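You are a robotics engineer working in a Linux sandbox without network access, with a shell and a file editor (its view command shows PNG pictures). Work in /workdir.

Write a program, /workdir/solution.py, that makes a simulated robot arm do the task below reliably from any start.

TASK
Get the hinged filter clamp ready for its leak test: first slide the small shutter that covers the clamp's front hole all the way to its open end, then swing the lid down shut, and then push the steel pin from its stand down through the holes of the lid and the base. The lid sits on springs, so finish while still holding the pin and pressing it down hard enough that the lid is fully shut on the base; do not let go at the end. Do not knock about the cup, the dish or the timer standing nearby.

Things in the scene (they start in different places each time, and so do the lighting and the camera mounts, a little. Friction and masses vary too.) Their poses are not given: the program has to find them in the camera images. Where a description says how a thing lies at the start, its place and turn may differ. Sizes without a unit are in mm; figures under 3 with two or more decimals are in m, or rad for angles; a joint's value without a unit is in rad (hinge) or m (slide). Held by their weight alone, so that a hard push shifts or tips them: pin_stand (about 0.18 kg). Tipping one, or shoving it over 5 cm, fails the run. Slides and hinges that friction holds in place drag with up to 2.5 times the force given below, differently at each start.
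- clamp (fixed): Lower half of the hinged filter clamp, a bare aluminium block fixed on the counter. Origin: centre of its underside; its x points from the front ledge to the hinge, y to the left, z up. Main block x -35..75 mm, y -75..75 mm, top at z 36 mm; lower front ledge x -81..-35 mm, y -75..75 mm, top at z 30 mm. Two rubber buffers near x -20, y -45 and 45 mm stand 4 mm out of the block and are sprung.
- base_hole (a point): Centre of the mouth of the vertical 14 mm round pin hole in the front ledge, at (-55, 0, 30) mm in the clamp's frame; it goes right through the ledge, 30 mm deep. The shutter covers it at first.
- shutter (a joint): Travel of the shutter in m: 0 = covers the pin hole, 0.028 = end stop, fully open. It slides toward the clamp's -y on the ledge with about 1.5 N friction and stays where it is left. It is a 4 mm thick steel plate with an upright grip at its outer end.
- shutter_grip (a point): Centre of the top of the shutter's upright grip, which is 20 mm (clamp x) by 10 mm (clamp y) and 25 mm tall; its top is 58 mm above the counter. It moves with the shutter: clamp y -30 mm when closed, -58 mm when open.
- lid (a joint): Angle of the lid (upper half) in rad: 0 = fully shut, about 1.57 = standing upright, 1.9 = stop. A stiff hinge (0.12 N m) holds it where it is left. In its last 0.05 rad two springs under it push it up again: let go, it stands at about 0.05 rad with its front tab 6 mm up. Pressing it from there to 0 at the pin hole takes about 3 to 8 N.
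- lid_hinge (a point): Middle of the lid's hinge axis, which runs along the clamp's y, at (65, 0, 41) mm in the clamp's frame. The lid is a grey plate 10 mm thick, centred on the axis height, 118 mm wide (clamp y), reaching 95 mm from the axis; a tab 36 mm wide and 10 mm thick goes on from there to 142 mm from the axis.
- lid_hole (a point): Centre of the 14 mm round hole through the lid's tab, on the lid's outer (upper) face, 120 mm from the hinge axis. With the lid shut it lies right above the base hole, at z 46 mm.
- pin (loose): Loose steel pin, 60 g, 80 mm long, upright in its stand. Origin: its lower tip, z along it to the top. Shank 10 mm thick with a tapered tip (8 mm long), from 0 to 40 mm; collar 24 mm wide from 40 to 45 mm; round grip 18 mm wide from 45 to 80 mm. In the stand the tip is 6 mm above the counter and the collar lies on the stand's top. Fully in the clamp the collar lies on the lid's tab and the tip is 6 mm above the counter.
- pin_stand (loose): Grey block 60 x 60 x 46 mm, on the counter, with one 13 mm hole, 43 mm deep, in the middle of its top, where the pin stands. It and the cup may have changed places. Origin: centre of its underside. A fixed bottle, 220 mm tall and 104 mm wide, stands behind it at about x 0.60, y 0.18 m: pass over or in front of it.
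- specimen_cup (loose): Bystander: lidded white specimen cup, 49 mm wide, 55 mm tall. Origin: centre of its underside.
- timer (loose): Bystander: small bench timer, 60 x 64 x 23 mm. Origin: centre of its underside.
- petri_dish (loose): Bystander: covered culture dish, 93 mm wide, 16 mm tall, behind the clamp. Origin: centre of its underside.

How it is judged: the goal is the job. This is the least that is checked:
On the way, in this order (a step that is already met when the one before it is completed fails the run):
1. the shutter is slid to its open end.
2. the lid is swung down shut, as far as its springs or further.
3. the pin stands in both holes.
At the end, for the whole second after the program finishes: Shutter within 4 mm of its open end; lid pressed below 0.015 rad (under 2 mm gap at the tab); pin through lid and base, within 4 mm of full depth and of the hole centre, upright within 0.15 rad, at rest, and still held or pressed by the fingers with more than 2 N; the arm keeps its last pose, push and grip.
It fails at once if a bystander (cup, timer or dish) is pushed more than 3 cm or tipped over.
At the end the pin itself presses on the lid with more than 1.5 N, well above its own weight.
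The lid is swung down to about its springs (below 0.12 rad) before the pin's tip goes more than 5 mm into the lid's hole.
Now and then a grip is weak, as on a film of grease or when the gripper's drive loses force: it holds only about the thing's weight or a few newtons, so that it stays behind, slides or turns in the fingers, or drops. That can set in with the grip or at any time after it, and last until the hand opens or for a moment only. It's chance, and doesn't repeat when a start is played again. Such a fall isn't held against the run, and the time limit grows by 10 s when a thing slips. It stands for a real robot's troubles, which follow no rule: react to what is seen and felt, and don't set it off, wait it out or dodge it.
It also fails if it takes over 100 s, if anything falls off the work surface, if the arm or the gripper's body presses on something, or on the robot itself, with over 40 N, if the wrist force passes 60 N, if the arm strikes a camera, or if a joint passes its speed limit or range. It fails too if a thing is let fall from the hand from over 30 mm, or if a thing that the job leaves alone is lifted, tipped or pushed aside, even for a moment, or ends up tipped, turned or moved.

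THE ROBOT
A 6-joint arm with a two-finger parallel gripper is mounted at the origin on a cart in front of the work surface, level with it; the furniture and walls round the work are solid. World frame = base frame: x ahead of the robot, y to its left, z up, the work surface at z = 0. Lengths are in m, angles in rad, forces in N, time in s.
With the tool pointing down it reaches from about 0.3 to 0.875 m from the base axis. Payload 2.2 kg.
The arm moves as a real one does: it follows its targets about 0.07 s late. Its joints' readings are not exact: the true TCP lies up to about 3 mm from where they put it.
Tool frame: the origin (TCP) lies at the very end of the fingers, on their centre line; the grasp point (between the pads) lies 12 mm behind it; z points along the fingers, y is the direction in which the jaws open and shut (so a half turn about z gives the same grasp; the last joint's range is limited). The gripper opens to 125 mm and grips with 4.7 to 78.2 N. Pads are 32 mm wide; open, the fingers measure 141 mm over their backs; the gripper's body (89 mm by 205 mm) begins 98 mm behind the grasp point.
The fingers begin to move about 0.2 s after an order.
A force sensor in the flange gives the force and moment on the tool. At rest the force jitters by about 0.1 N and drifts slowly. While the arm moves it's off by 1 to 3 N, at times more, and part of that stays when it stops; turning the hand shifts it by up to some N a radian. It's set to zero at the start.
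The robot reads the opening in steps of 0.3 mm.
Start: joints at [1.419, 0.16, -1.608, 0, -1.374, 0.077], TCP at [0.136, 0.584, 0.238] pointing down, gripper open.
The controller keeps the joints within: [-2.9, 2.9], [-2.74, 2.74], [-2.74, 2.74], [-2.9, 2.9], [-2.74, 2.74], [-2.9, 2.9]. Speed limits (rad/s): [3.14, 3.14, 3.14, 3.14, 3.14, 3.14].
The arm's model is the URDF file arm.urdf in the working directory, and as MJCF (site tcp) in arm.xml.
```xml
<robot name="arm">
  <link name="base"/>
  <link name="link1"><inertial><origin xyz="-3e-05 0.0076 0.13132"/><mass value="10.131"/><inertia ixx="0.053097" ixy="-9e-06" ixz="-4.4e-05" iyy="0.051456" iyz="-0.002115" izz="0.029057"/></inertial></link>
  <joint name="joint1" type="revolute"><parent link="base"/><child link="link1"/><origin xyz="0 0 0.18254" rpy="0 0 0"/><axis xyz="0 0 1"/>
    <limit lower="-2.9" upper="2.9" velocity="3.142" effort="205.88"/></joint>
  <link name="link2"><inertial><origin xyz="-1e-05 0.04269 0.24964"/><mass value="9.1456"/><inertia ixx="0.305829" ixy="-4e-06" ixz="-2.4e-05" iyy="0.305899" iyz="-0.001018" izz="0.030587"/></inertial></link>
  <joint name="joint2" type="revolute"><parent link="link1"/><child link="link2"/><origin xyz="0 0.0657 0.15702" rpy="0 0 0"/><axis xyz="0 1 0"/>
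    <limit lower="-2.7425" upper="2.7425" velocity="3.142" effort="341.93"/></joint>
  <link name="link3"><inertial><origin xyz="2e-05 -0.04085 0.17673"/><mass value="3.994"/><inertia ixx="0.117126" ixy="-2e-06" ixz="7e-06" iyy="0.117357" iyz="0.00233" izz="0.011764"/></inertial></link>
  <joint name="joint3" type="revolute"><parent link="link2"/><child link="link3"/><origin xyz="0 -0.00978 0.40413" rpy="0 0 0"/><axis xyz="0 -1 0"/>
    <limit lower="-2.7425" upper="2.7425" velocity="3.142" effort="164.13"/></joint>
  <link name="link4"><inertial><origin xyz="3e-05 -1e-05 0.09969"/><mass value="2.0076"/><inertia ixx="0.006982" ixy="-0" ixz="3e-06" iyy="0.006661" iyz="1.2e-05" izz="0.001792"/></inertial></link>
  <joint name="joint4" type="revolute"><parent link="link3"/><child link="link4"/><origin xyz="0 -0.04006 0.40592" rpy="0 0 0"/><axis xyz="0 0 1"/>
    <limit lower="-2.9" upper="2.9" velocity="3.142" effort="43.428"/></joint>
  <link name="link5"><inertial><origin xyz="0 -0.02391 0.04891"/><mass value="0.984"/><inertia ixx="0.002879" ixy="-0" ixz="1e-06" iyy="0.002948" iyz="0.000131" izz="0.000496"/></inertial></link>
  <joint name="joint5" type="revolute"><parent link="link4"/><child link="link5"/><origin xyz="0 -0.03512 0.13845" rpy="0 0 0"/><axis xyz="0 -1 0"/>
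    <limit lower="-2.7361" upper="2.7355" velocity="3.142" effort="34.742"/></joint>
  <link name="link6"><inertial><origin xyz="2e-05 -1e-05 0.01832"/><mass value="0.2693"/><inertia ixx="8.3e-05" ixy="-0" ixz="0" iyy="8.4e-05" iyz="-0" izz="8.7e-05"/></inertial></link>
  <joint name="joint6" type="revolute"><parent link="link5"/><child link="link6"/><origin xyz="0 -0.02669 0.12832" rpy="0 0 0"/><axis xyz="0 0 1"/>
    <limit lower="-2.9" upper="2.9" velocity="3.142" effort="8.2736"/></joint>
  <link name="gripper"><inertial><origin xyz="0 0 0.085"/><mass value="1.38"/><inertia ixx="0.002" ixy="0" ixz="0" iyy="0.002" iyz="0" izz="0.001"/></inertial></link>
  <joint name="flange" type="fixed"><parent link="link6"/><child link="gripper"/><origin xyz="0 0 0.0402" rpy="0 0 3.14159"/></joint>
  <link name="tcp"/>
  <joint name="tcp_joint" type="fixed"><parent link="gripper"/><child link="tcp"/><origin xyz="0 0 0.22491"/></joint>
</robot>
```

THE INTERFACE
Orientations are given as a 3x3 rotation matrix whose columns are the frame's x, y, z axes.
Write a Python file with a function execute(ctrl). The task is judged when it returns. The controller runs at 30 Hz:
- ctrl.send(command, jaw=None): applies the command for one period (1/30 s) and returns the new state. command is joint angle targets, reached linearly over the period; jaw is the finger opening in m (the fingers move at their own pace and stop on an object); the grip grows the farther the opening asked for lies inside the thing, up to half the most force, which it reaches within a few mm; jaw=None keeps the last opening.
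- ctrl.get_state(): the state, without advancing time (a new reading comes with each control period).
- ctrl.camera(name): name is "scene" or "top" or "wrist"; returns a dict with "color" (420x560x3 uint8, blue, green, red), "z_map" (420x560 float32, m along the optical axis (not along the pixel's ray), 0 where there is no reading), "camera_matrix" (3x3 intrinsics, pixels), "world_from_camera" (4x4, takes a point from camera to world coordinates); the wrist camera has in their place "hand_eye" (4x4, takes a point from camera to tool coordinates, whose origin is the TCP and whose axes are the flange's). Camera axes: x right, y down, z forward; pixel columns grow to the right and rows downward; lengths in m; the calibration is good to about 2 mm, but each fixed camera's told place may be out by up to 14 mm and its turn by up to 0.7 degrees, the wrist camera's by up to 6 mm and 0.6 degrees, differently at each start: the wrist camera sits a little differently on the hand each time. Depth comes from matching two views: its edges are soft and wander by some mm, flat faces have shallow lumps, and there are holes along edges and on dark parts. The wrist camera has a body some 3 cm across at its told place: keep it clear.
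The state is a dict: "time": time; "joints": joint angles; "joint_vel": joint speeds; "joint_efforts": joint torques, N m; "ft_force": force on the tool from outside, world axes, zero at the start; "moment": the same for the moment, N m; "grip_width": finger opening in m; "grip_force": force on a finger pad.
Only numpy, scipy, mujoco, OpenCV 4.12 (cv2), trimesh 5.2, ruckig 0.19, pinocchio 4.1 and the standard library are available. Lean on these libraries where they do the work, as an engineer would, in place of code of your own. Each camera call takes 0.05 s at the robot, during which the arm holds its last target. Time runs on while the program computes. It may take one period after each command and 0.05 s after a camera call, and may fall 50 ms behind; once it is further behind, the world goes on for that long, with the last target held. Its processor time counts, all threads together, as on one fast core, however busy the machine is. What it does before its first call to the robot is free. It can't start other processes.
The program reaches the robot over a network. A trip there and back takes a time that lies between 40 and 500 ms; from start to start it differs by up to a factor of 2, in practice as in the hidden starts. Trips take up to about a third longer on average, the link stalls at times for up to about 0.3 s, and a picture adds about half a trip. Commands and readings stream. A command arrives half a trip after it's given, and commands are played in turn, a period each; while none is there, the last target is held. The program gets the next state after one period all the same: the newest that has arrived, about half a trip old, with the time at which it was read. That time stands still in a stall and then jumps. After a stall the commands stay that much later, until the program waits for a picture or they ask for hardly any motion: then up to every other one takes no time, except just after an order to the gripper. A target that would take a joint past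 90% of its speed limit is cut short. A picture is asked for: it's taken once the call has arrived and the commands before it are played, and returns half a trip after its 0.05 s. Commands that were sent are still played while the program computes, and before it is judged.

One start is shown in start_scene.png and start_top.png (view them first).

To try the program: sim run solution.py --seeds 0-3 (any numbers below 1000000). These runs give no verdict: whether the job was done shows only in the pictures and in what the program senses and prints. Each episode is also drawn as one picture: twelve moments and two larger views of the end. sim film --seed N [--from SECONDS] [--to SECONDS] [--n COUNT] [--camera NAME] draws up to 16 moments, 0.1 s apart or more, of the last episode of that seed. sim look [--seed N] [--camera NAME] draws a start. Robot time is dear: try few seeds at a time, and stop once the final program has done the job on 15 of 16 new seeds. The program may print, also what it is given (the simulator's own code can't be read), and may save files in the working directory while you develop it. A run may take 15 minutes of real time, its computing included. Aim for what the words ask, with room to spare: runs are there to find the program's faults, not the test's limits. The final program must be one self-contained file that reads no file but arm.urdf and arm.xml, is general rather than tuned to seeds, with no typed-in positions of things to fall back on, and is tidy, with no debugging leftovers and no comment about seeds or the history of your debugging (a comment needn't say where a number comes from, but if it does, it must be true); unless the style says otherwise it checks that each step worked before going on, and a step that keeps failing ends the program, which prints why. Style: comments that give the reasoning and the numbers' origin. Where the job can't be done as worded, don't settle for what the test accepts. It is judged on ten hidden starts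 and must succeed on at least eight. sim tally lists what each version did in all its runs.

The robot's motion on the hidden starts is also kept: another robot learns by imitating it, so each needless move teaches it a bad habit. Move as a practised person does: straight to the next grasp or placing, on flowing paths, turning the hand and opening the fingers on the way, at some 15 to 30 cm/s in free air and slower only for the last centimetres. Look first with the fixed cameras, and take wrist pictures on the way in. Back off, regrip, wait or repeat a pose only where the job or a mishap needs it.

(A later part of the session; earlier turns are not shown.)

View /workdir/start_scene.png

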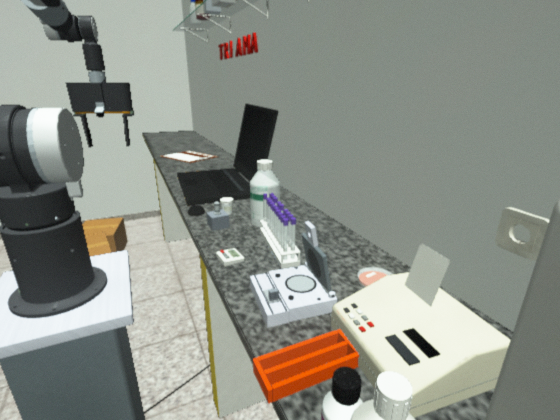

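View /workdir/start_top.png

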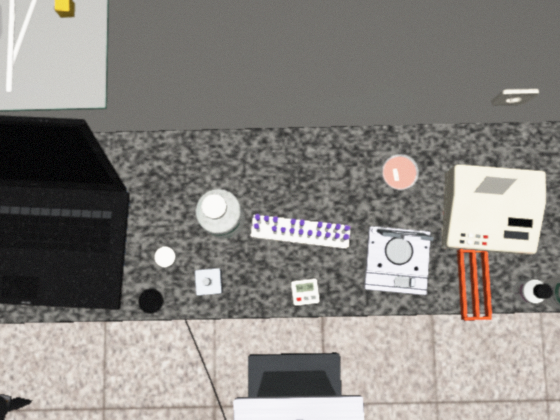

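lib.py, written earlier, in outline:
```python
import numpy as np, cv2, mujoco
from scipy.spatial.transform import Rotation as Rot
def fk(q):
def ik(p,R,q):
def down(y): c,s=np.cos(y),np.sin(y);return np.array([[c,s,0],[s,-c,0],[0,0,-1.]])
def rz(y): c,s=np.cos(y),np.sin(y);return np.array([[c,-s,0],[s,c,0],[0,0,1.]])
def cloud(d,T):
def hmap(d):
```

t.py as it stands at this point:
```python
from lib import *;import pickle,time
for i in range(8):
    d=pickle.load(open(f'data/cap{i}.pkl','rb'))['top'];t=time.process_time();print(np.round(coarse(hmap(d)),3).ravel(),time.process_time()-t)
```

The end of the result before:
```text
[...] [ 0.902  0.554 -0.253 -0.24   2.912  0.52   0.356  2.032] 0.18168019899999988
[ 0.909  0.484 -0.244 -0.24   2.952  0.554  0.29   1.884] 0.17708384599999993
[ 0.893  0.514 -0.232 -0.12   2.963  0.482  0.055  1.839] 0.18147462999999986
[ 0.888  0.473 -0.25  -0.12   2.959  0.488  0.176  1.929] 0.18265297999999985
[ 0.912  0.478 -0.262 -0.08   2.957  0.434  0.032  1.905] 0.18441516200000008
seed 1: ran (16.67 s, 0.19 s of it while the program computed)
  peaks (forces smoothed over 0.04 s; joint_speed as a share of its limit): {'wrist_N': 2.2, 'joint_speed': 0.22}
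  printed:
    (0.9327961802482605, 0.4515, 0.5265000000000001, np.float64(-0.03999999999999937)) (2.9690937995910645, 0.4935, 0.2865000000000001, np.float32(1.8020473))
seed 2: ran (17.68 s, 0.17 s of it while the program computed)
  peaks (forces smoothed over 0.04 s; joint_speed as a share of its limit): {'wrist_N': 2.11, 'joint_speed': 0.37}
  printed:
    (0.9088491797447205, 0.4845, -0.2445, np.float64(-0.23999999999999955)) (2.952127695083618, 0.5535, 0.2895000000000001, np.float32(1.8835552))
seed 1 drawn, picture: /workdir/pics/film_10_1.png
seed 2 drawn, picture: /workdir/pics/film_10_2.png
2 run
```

```bash
cd /workdir; cat > t.py <<'E'
from lib import *;import pickle
np.set_printoptions(precision=4,suppress=True,linewidth=150)
for i in (0,1):
    top,c,s,log,pics=pickle.load(open(f'data/ex{i}.pkl','rb'));print(c)
    for a,s0,b,s1,q in pics: print(s0['time'],s1['time'],(s0['joints']-q)*1e3,(s1['joints']-q)*1e3,(fk(s1['joints'])-fk(q))[:3,3]*1e3,s1['ft_force'],s1['grip_width'])
    t=np.array([s['time'] for _,s in log]);Q=np.array([q for q,_ in log]);J=np.array([s['joints'] for _,s in log])
    print([ (k,round(np.abs(Q[:100]-J[k:100+k]).mean(),4)) for k in range(2,12)], np.diff(t)[:60])
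    if c[2]<0:
        rows=[]
        for a,s0,b,s1,q in pics:
            P=cloud(b,fk(s1['joints'])@b['hand_eye']);h=cv2.applyColorMap(np.clip((P[...,2]+.01)/.11*255,0,255).astype('u1'),cv2.COLORMAP_TURBO);h[b['z_map']==0]=0
            rows.append(np.hstack([b['color'],h]))
        cv2.imwrite('a.png',cv2.resize(np.vstack(rows[:3]),None,fx=1.4,fy=1.4));cv2.imwrite('b.png',cv2.resize(np.vstack(rows[3:]),None,fx=1.4,fy=1.4))
E
python t.py
```

View /workdir/a.png

View /workdir/b.png

View /workdir/pics/film_10_2.png

```text
(0.9327961802482605, 0.4515, 0.5265000000000001, np.float64(-0.03999999999999937))
4.775 5.3167 [-0.009  -0.0705  0.615   0.096   0.1827 -0.0279] [0.0028 0.0167 0.0618 0.1354 0.1081 0.0009] [0.0305 0.0837 0.014 ] [-3.9988  0.6116  0.9239] 0.039865000000000005
8.5333 9.0917 [-0.4154 -0.3118 -0.1391 -0.1635  0.0812  0.0834] [ 0.0391 -0.3096 -0.1601 -0.1394  0.0603  0.0828] [ 0.0205 -0.0164  0.1277] [-4.3899  0.1395  0.0198] 0.000335
10.325 10.8833 [ 0.1082  0.0556  0.3391 -0.2243  0.1657  0.0883] [ 0.115   0.0925  0.2783 -0.2131  0.1239  0.0847] [0.1161 0.1745 0.0893] [-3.3363  0.3385  0.4423] 0.000335
11.7917 12.35 [ 0.1002  0.1226 -0.1378  0.0784  0.1068 -0.0306] [ 0.0966  0.1227 -0.1342  0.0597  0.1046 -0.0377] [-0.1089 -0.0122 -0.1495] [-3.5768  0.0577  0.0369] 0.03015
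14.7583 15.325 [-0.8238  1.91    0.2532  0.5395 -0.1073 -0.0498] [-0.0129 -0.0123  0.1471  0.0614 -0.1118 -0.063 ] [0.0038 0.0242 0.0856] [-4.2984  0.3127 -0.2413] 0.000335
[(2, np.float64(0.0128)), (3, np.float64(0.0088)), (4, np.float64(0.0049)), (5, np.float64(0.0013)), (6, np.float64(0.0041)), (7, np.float64(0.0078)), (8, np.float64(0.0117)), (9, np.float64(0.0158)), (10, np.float64(0.0198)), (11, np.float64(0.024))] [0.0333 0.025  0.0417 0.025  0.0416 0.025  0.0334 0.0416 0.025  0.0417 0.0333 0.025  0.0334 0.0333 0.0333 0.0334 0.0416 0.025  0.0334 0.0333 0.0333
 0.0334 0.0416 0.0334 0.0333 0.0333 0.025  0.0334 0.0333 0.0333 0.0334 0.0333 0.0333 0.0334 0.0333 0.0417 0.025  0.0416 0.0334 0.025  0.0416 0.025
 0.0334 0.0333 0.0417 0.0333 0.025  0.0333 0.0417 0.025  0.0333 0.0417 0.025  0.0333 0.0417 0.025  0.0333 0.0417 0.0333 0.025 ]
(0.9088491797447205, 0.4845, -0.2445, np.float64(-0.23999999999999955))
4.9083 5.55 [ 0.0026 -0.0606  0.4419  0.1344  0.0836 -0.0206] [ 0.0022 -0.0667 -0.002   0.1243  0.1114  0.0002] [0.0203 0.0682 0.0329] [-1.4312 -1.0753  0.1943] 0.039865000000000005
8.8583 9.5083 [-0.1658 -1.1013 -0.9493 -0.2046 -0.4787 -0.0365] [-0.1058 -0.013  -0.0154 -0.1665 -0.0221 -0.0294] [-0.0606 -0.0959  0.0081] [-1.3679 -0.9757 -0.0448] 0.000335
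10.8167 11.4667 [-0.1022  0.2004  0.2407  0.0264  0.1369 -0.0343] [ 0.2661  0.1665  0.074   0.0092  0.1233 -0.0331] [ 0.1157  0.0947 -0.0467] [-1.4554 -1.3552  0.157 ] 0.000335
12.4833 13.1333 [ 0.2702  0.1935 -0.1334  0.0235  0.121  -0.0306] [ 0.272   0.1949 -0.1352  0.0197  0.1266 -0.0365] [-0.0119  0.1585 -0.1612] [-1.3819 -1.3033  0.307 ] 0.03015
15.65 16.3 [ 0.0754  1.5973 -0.1354  0.2661  0.0063 -0.0343] [ 0.087  -0.1191  0.0579  0.2342  0.0665 -0.0064] [0.1151 0.1152 0.0953] [-1.7911 -0.6325  0.0771] 0.000335
[(2, np.float64(0.0234)), (3, np.float64(0.0189)), (4, np.float64(0.0143)), (5, np.float64(0.0096)), (6, np.float64(0.005)), (7, np.float64(0.0014)), (8, np.float64(0.0053)), (9, np.float64(0.0097)), (10, np.float64(0.0143)), (11, np.float64(0.019))] [0.0333 0.0334 0.0333 0.0333 0.0334 0.0333 0.0333 0.0334 0.025  0.0416 0.0334 0.0333 0.0333 0.025  0.0417 0.0333 0.0334 0.0333 0.0333 0.0334 0.0333
 0.0333 0.0334 0.0333 0.0333 0.0334 0.025  0.0416 0.0334 0.0333 0.0333 0.0334 0.0333 0.0333 0.0334 0.025  0.0416 0.0334 0.0333 0.0333 0.0334 0.0333
 0.0333 0.0334 0.0333 0.025  0.0417 0.0333 0.0333 0.0334 0.0333 0.0333 0.0334 0.0333 0.0333 0.0334 0.0333 0.0333 0.0334 0.0333]
```

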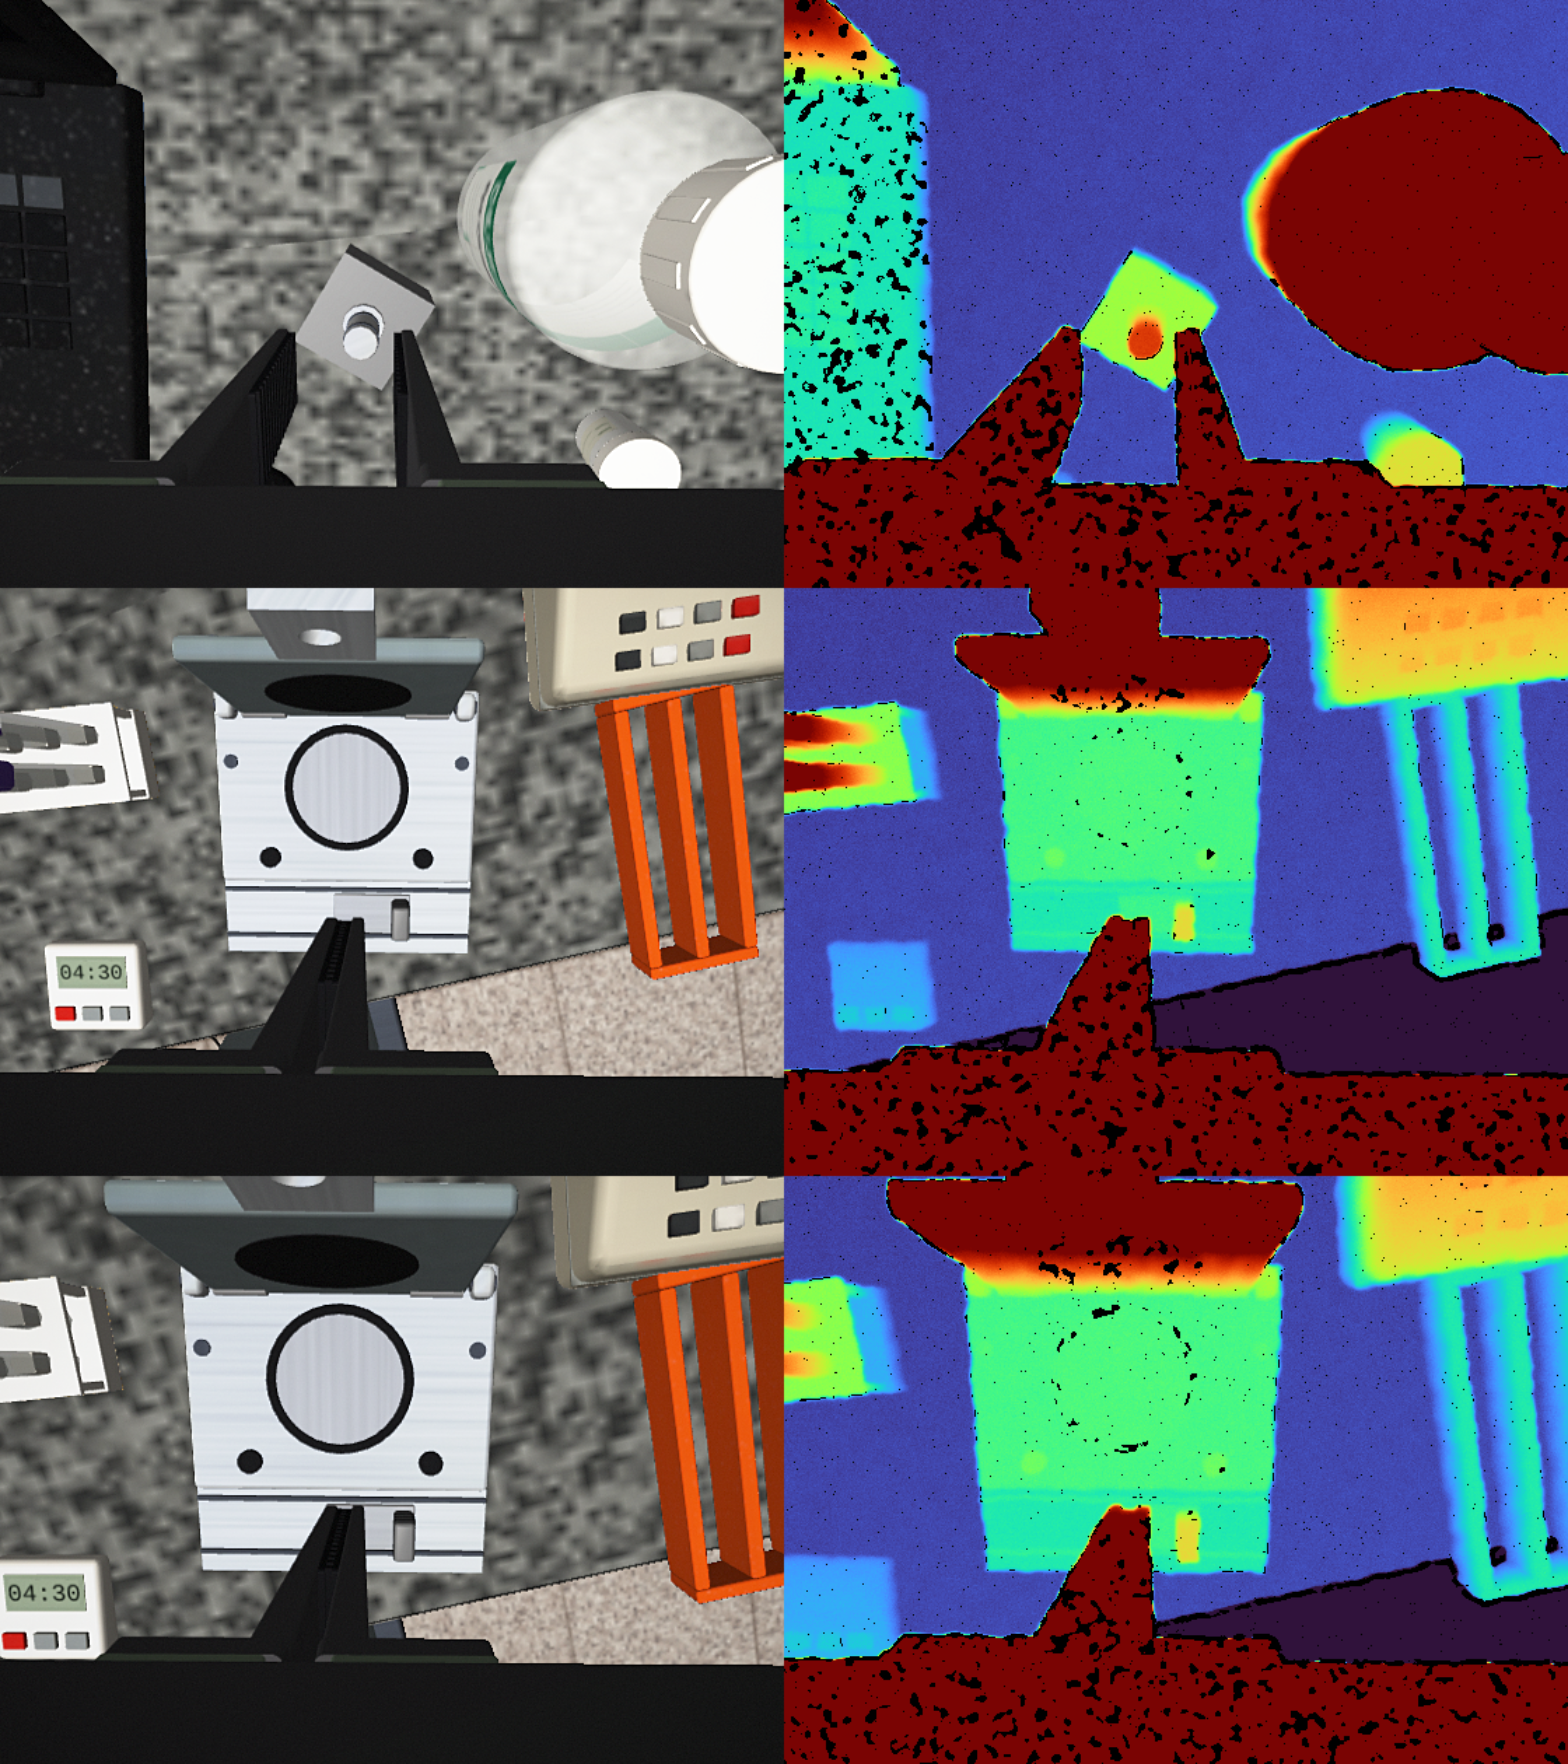

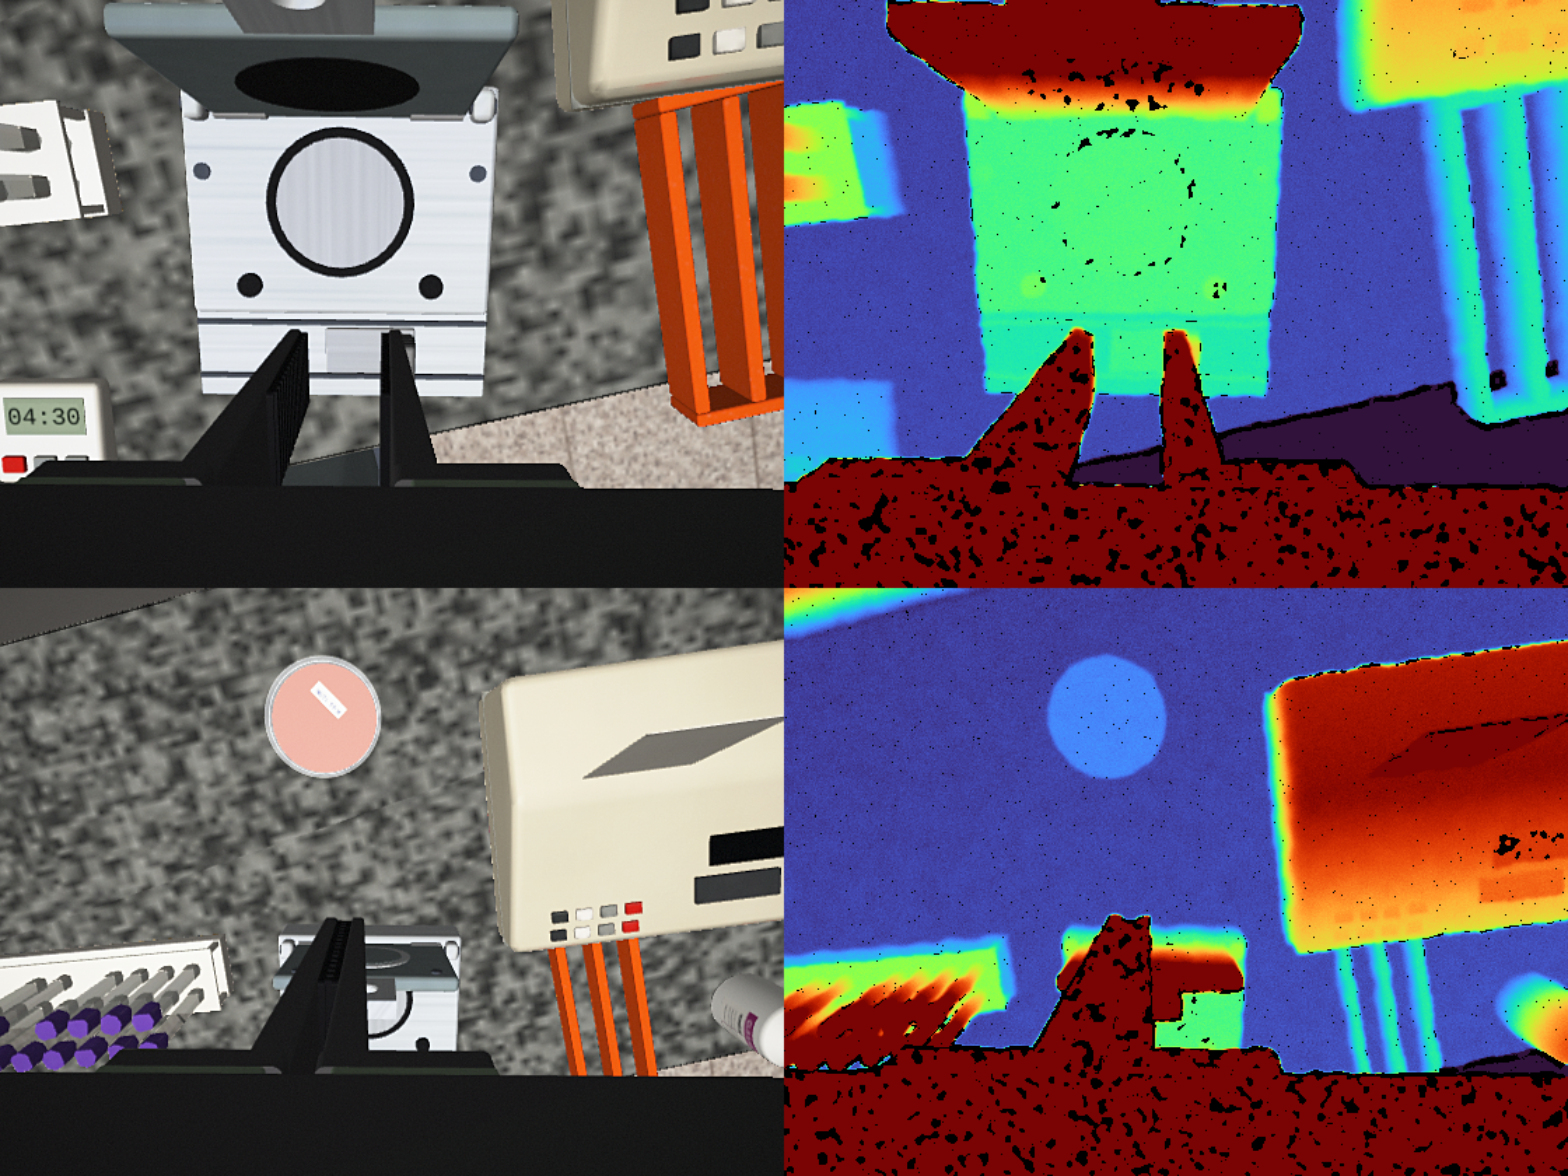

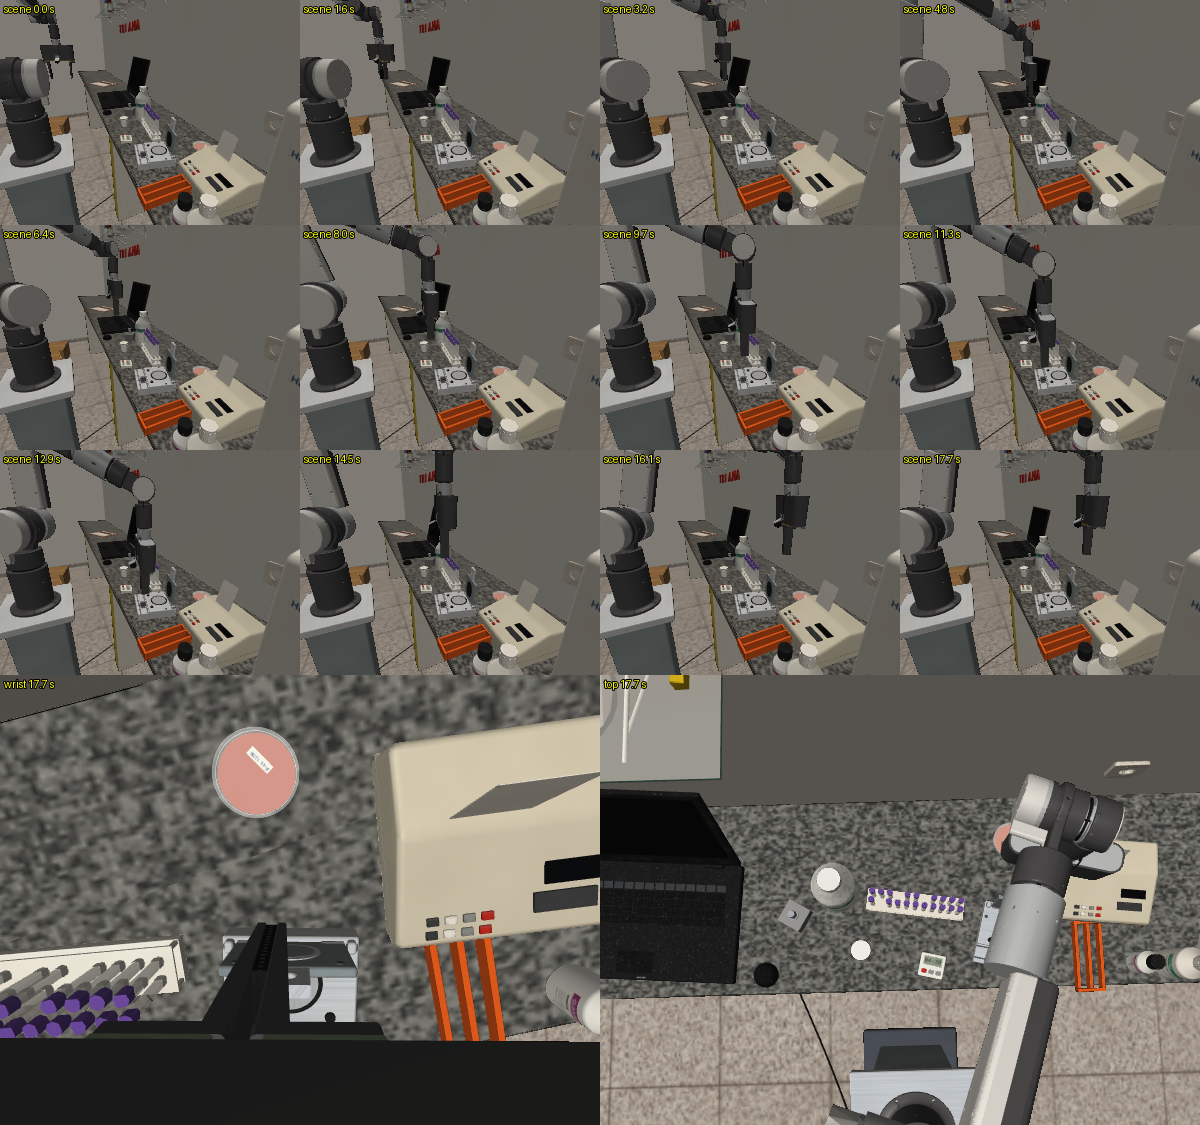

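```bash
cd /workdir; cat > t.py <<'E'
from lib import *;import pickle
np.set_printoptions(precision=4,suppress=True,linewidth=150)
ims=[]
for i in range(8):
    w=pickle.load(open(f'data/cap{i}.pkl','rb'))['wrist']
    g=lambda c:(255*(c/255.)**.5).astype('u1')
    ims.append(cv2.resize(g(np.hstack([w['color'][215:315,60:160],w['color'][215:315,320:420]])),None,fx=4,fy=4,interpolation=cv2.INTER_NEAREST))
cv2.imwrite('a.png',np.vstack([np.hstack(ims[k:k+2]) for k in (0,2,4,6)]))
pl=np.full((1000,1500,3),255,'u1')
for i in (0,1):
    top,c,s,log,pics=pickle.load(open(f'data/ex{i}.pkl','rb'))
    for a,s0,b,s1,q in pics:
        P=cloud(b,fk(s1['joints'])@b['hand_eye']);S=P[(abs(P[...,2])<.012)&(b['z_map']>0)];A=np.c_[S[:,:2]-fk(q)[:2,3],np.ones(len(S))];k=np.ones(len(S),bool)
        for t in(.005,.003,.002,.002): p=np.linalg.lstsq(A[k],S[k,2],rcond=None)[0];k=abs(A@p-S[:,2])<t
        print(i,fk(q)[2,3],p,np.std((A@p-S[:,2])[k]), np.median(P[...,2][abs(P[...,2]-.036-p[2])<.003]))
    b=pics[0][2];P=cloud(b,b['hand_eye'])[b['z_map']>0];P=P[(P[:,2]<.02)&(abs(P[:,1])<.06)]
    for j,(ax,k) in enumerate([(0,P[:,1]>0),(0,P[:,1]<0),(1,P[:,1]>-1)]):
        u=(250+500*j+P[k,ax]*4000).astype(int).clip(0,1499);v=(i*500+440+P[k,2]*4000).astype(int).clip(0,999);pl[v,u]=0
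        for x in(-.016,0,.016) if ax==0 else(-.028,-.02,0,.02,.028): cv2.line(pl,(int(250+500*j+x*4000),i*500),(int(250+500*j+x*4000),i*500+490),(0,0,255))
    cv2.line(pl,(0,i*500+440),(1500,i*500+440),(0,0,255))
cv2.imwrite('b.png',pl)
cv2.imwrite('c.png',cv2.resize(g(pics[0][2]['color'][160:350,120:360]),None,fx=5,fy=5,interpolation=cv2.INTER_NEAREST))
E
python t.py
```

View /workdir/a.png

View /workdir/b.png

View /workdir/c.png

```text
0 0.1350000001379354 [-0.0079  0.0004  0.0016] 0.000734836381909934 0.036263793062636496
0 0.1399999999226484 [-0.0065 -0.0007  0.0019] 0.0007467079726198073 0.03548954573426025
0 0.09000000003904551 [-0.0064 -0.0007  0.0019] 0.0007154938361029019 0.035173707135090215
0 0.09000000003904551 [-0.0066 -0.0008  0.0018] 0.0007134572133722248 0.035139249675438355
0 0.23999999901754338 [-0.0074  0.0003  0.0022] 0.0008117351238973501 0.03570727833971288
1 0.1350000001254384 [-0.0051 -0.0058 -0.0018] 0.0007510920749398431 0.03381539248378371
1 0.13999999977969402 [-0.0053 -0.0011 -0.0019] 0.0007548257002551113 0.034109803391087296
1 0.09000000006057007 [-0.0055 -0.0012 -0.0018] 0.0007244707798369025 0.03423509084290005
1 0.09000000006057007 [-0.0051 -0.0013 -0.0017] 0.0007260189520984118 0.03430819896335752
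1 0.23999999858165239 [-0.0059 -0.0012 -0.0021] 0.000825181174629868 0.03478178906046914
```

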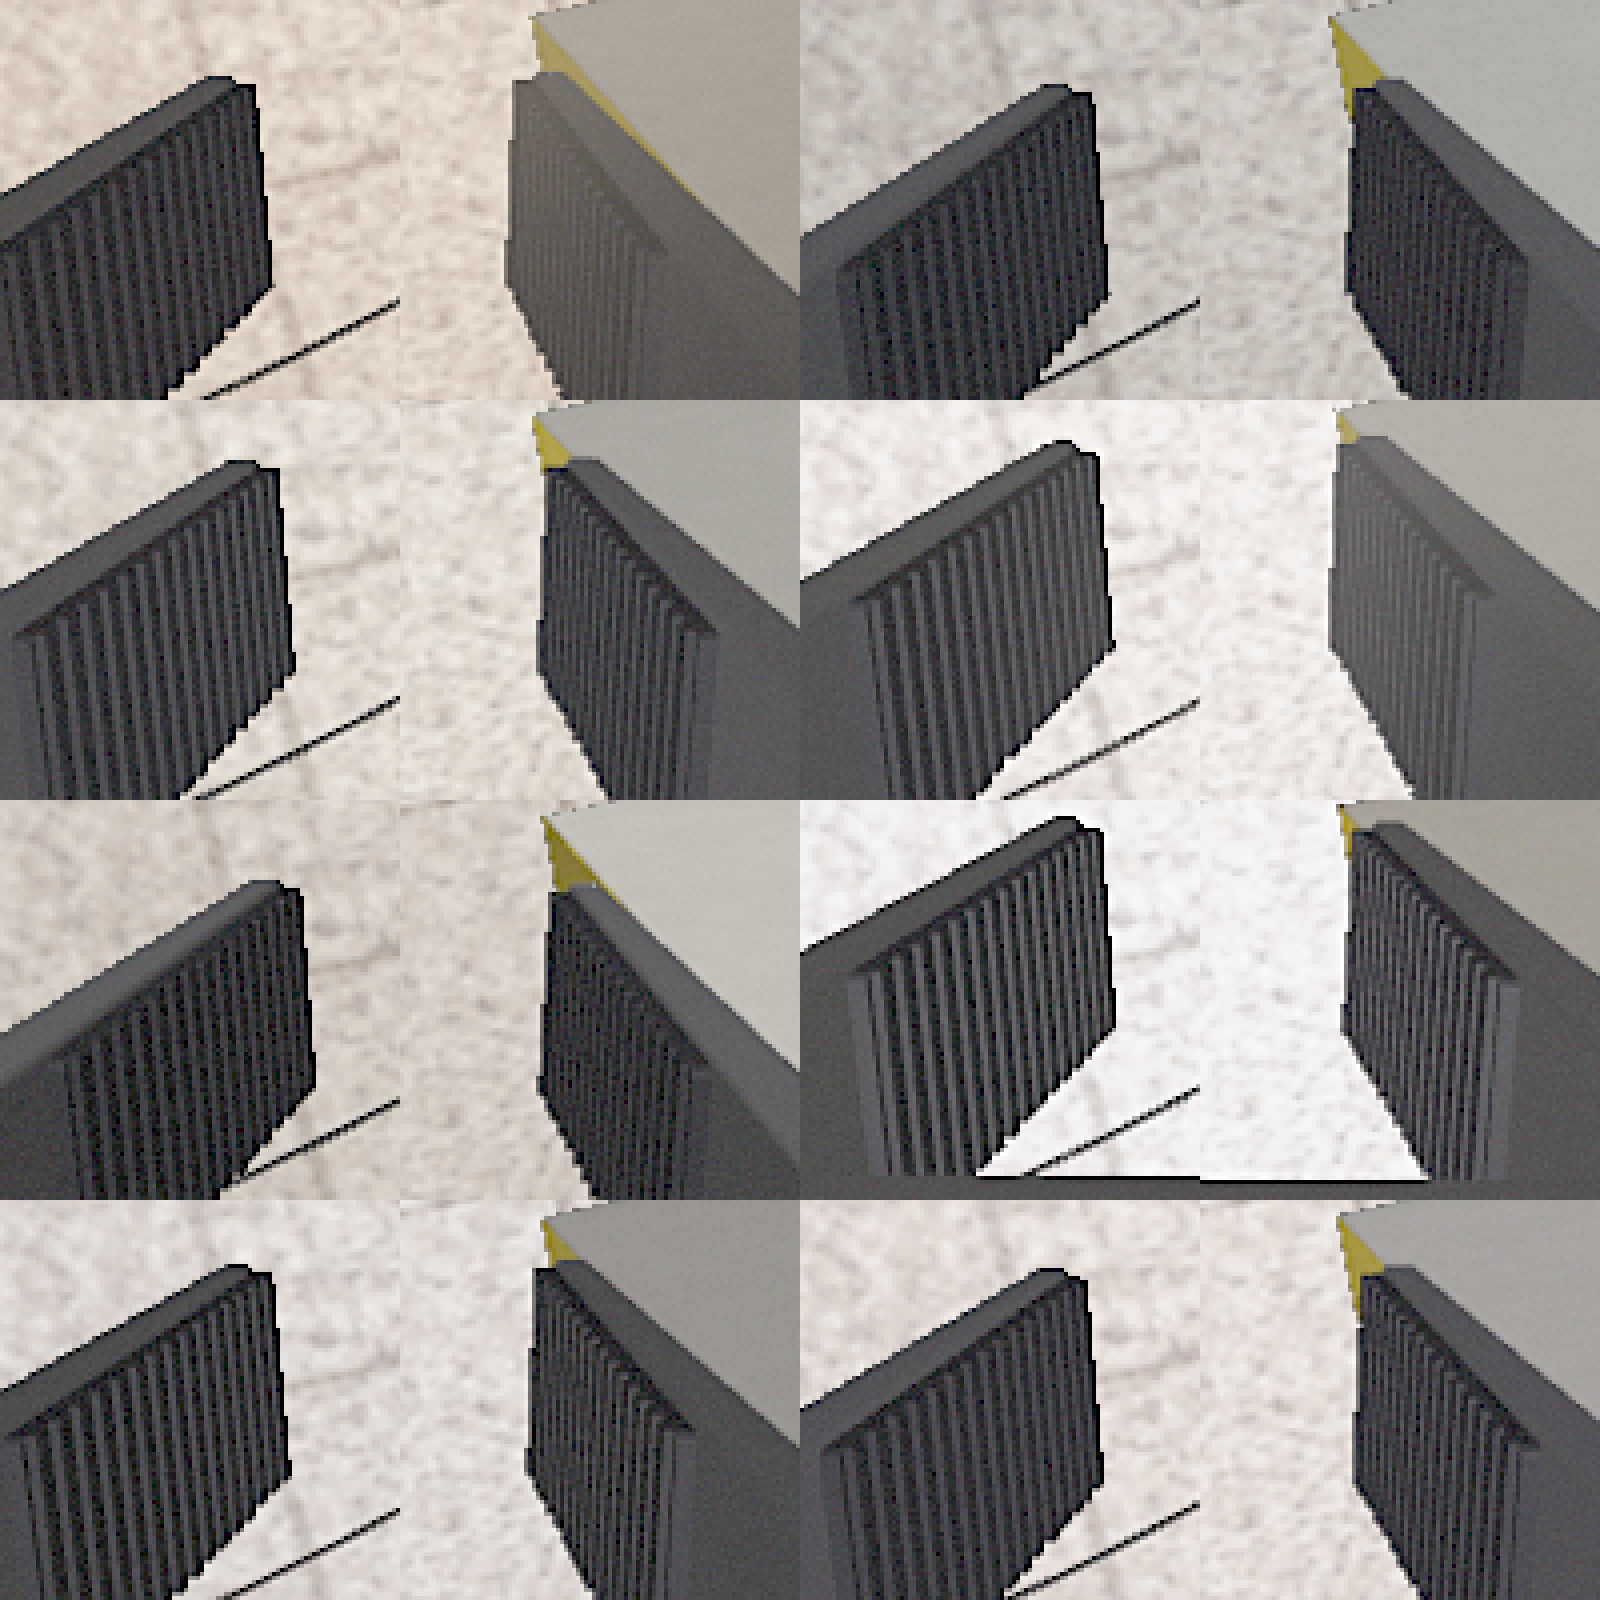

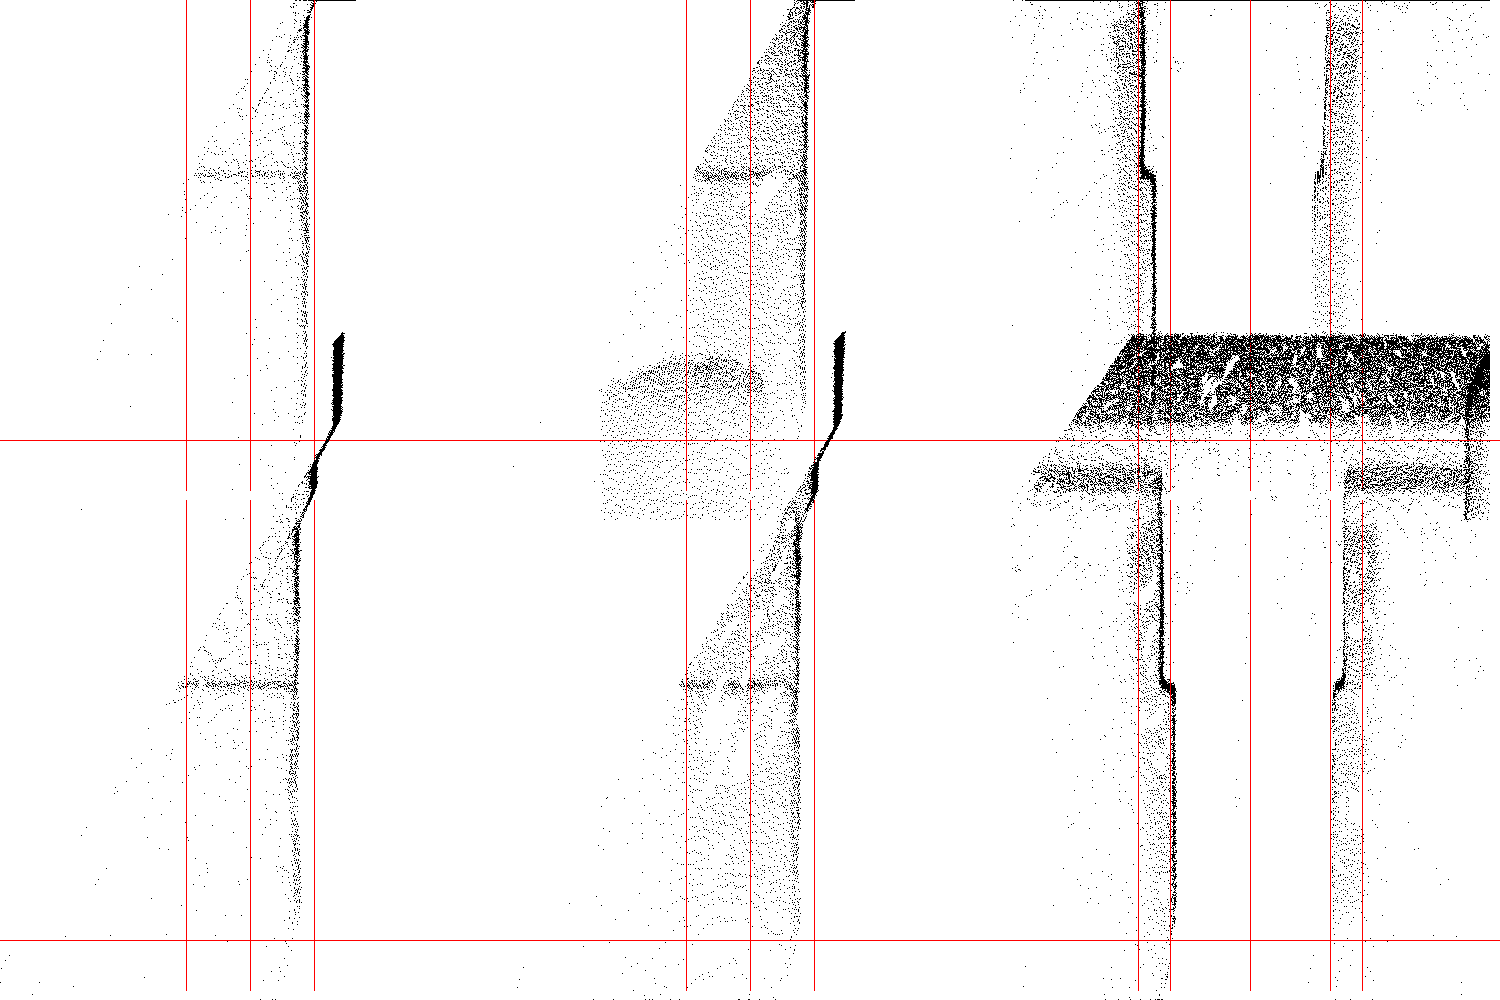

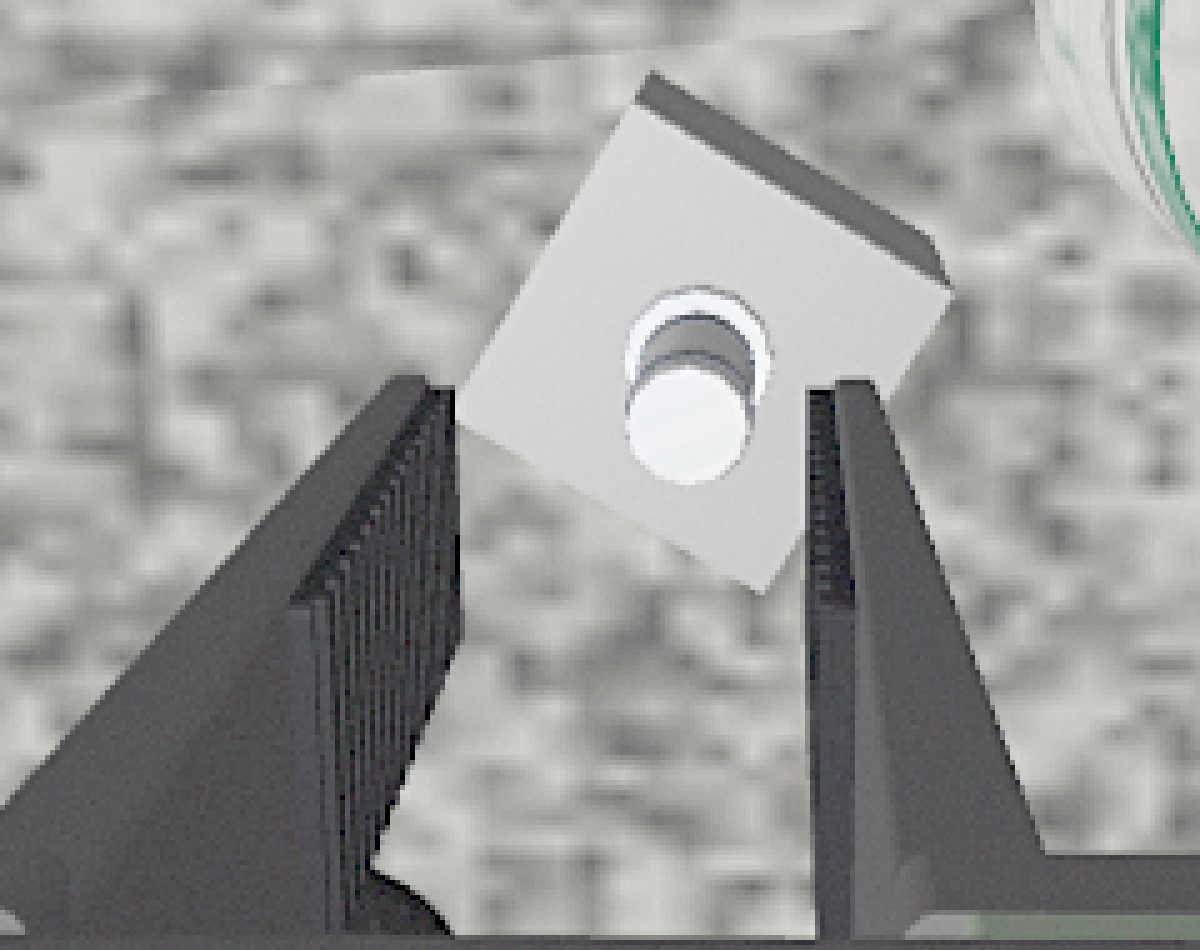

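```bash
cd /workdir; cat > t.py <<'E'
from lib import *;import pickle
from scipy.ndimage import map_coordinates
np.set_printoptions(precision=2,suppress=True,linewidth=150)
def mode(v,w=.001):
    h,e=np.histogram(v,np.arange(v.min(),v.max()+w,w/2));m=e[np.argmax(np.convolve(h,[1,1,1],'same'))]+w/4
    for _ in range(4): m=v[abs(v-m)<w].mean()
    return m
pl=np.full((800,1600,3),255,'u1')
for i in range(8):
    w=pickle.load(open(f'data/cap{i}.pkl','rb'))['wrist'];H=w['hand_eye'];K=w['camera_matrix']
    P=cloud(w,H)[w['z_map']>0];P=P[(P[:,2]<.01)&(P[:,2]>-.1)&(abs(P[:,1])>.05)&(abs(P[:,1])<.085)]
    A=P[(P[:,2]>-.05)&(P[:,2]<-.01)&(abs(P[:,0])<.008)]
    yl,yr=mode(A[A[:,1]<0,1]),mode(A[A[:,1]>0,1]);y0=(yl+yr)/2;hw=(yr-yl)/2
    ay=abs(P[:,1]-y0)-hw
    F=P[(ay>.004)&(ay<.007)&(P[:,2]>-.06)&(P[:,2]<-.015)];x0=mode(F[:,0])
    S=P[(ay>.0007)&(ay<.0023)&(P[:,0]<x0-.004)&(P[:,2]>-.078)&(P[:,2]<-.055)];z0=np.median(S[:,2])
    # silhouette
    g=w['color'].mean(2);Hi=np.linalg.inv(H);out=[]
    for sy in(-1,1):
        zs=np.arange(-.012,.012,.0001);xs=np.linspace(x0-.024,x0-.006,25);Z,X=np.meshgrid(zs,xs)
        Q=np.stack([X,0*X+y0+sy*.0625,Z],-1)@Hi[:3,:3].T+Hi[:3,3];u=Q@K.T;u=u[...,:2]/u[...,2:]
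        pr=map_coordinates(g,[u[...,1],u[...,0]],order=1).mean(0);out.append(zs[np.argmax(np.gradient(cv2.GaussianBlur(pr[:,None],(0,0),8).ravel()))])
    print(np.array([y0,hw,x0,z0,*out,np.mean(out),np.mean(out)-z0])*1e3,len(S))
    if i<4:
      for ax,oy in((0,0),(1,400)):
        val=P[:,0]-x0 if ax==0 else ay
        pl[(oy+350+P[:,2]*3500).astype(int).clip(0,799),(i*400+250+val*8000).astype(int).clip(0,1599)]=0
cv2.imwrite('a.png',pl)
E
python t.py
```

View /workdir/a.png

```text
[ -4.25  62.25  13.89 -66.33  -3.    -2.3   -2.65  63.68] 602
[  1.4   62.38  12.79 -66.69  -4.5   -2.4   -3.45  63.24] 856
[  0.    62.37  16.33 -68.6   -5.3   -3.2   -4.25  64.35] 606
[ -0.12  62.2   17.57 -61.21   2.5    3.4    2.95  64.16] 512
[  0.78  62.54  11.71 -63.62  -0.    -1.7   -0.85  62.77] 580
[  1.21  62.28  20.59 -62.92   0.9   -0.     0.45  63.37] 467
[ -1.76  62.66  15.62 -66.19  -2.8   -4.    -3.4   62.79] 589
[  1.37  62.32  15.69 -69.94  -6.1   -6.5   -6.3   63.64] 593
```

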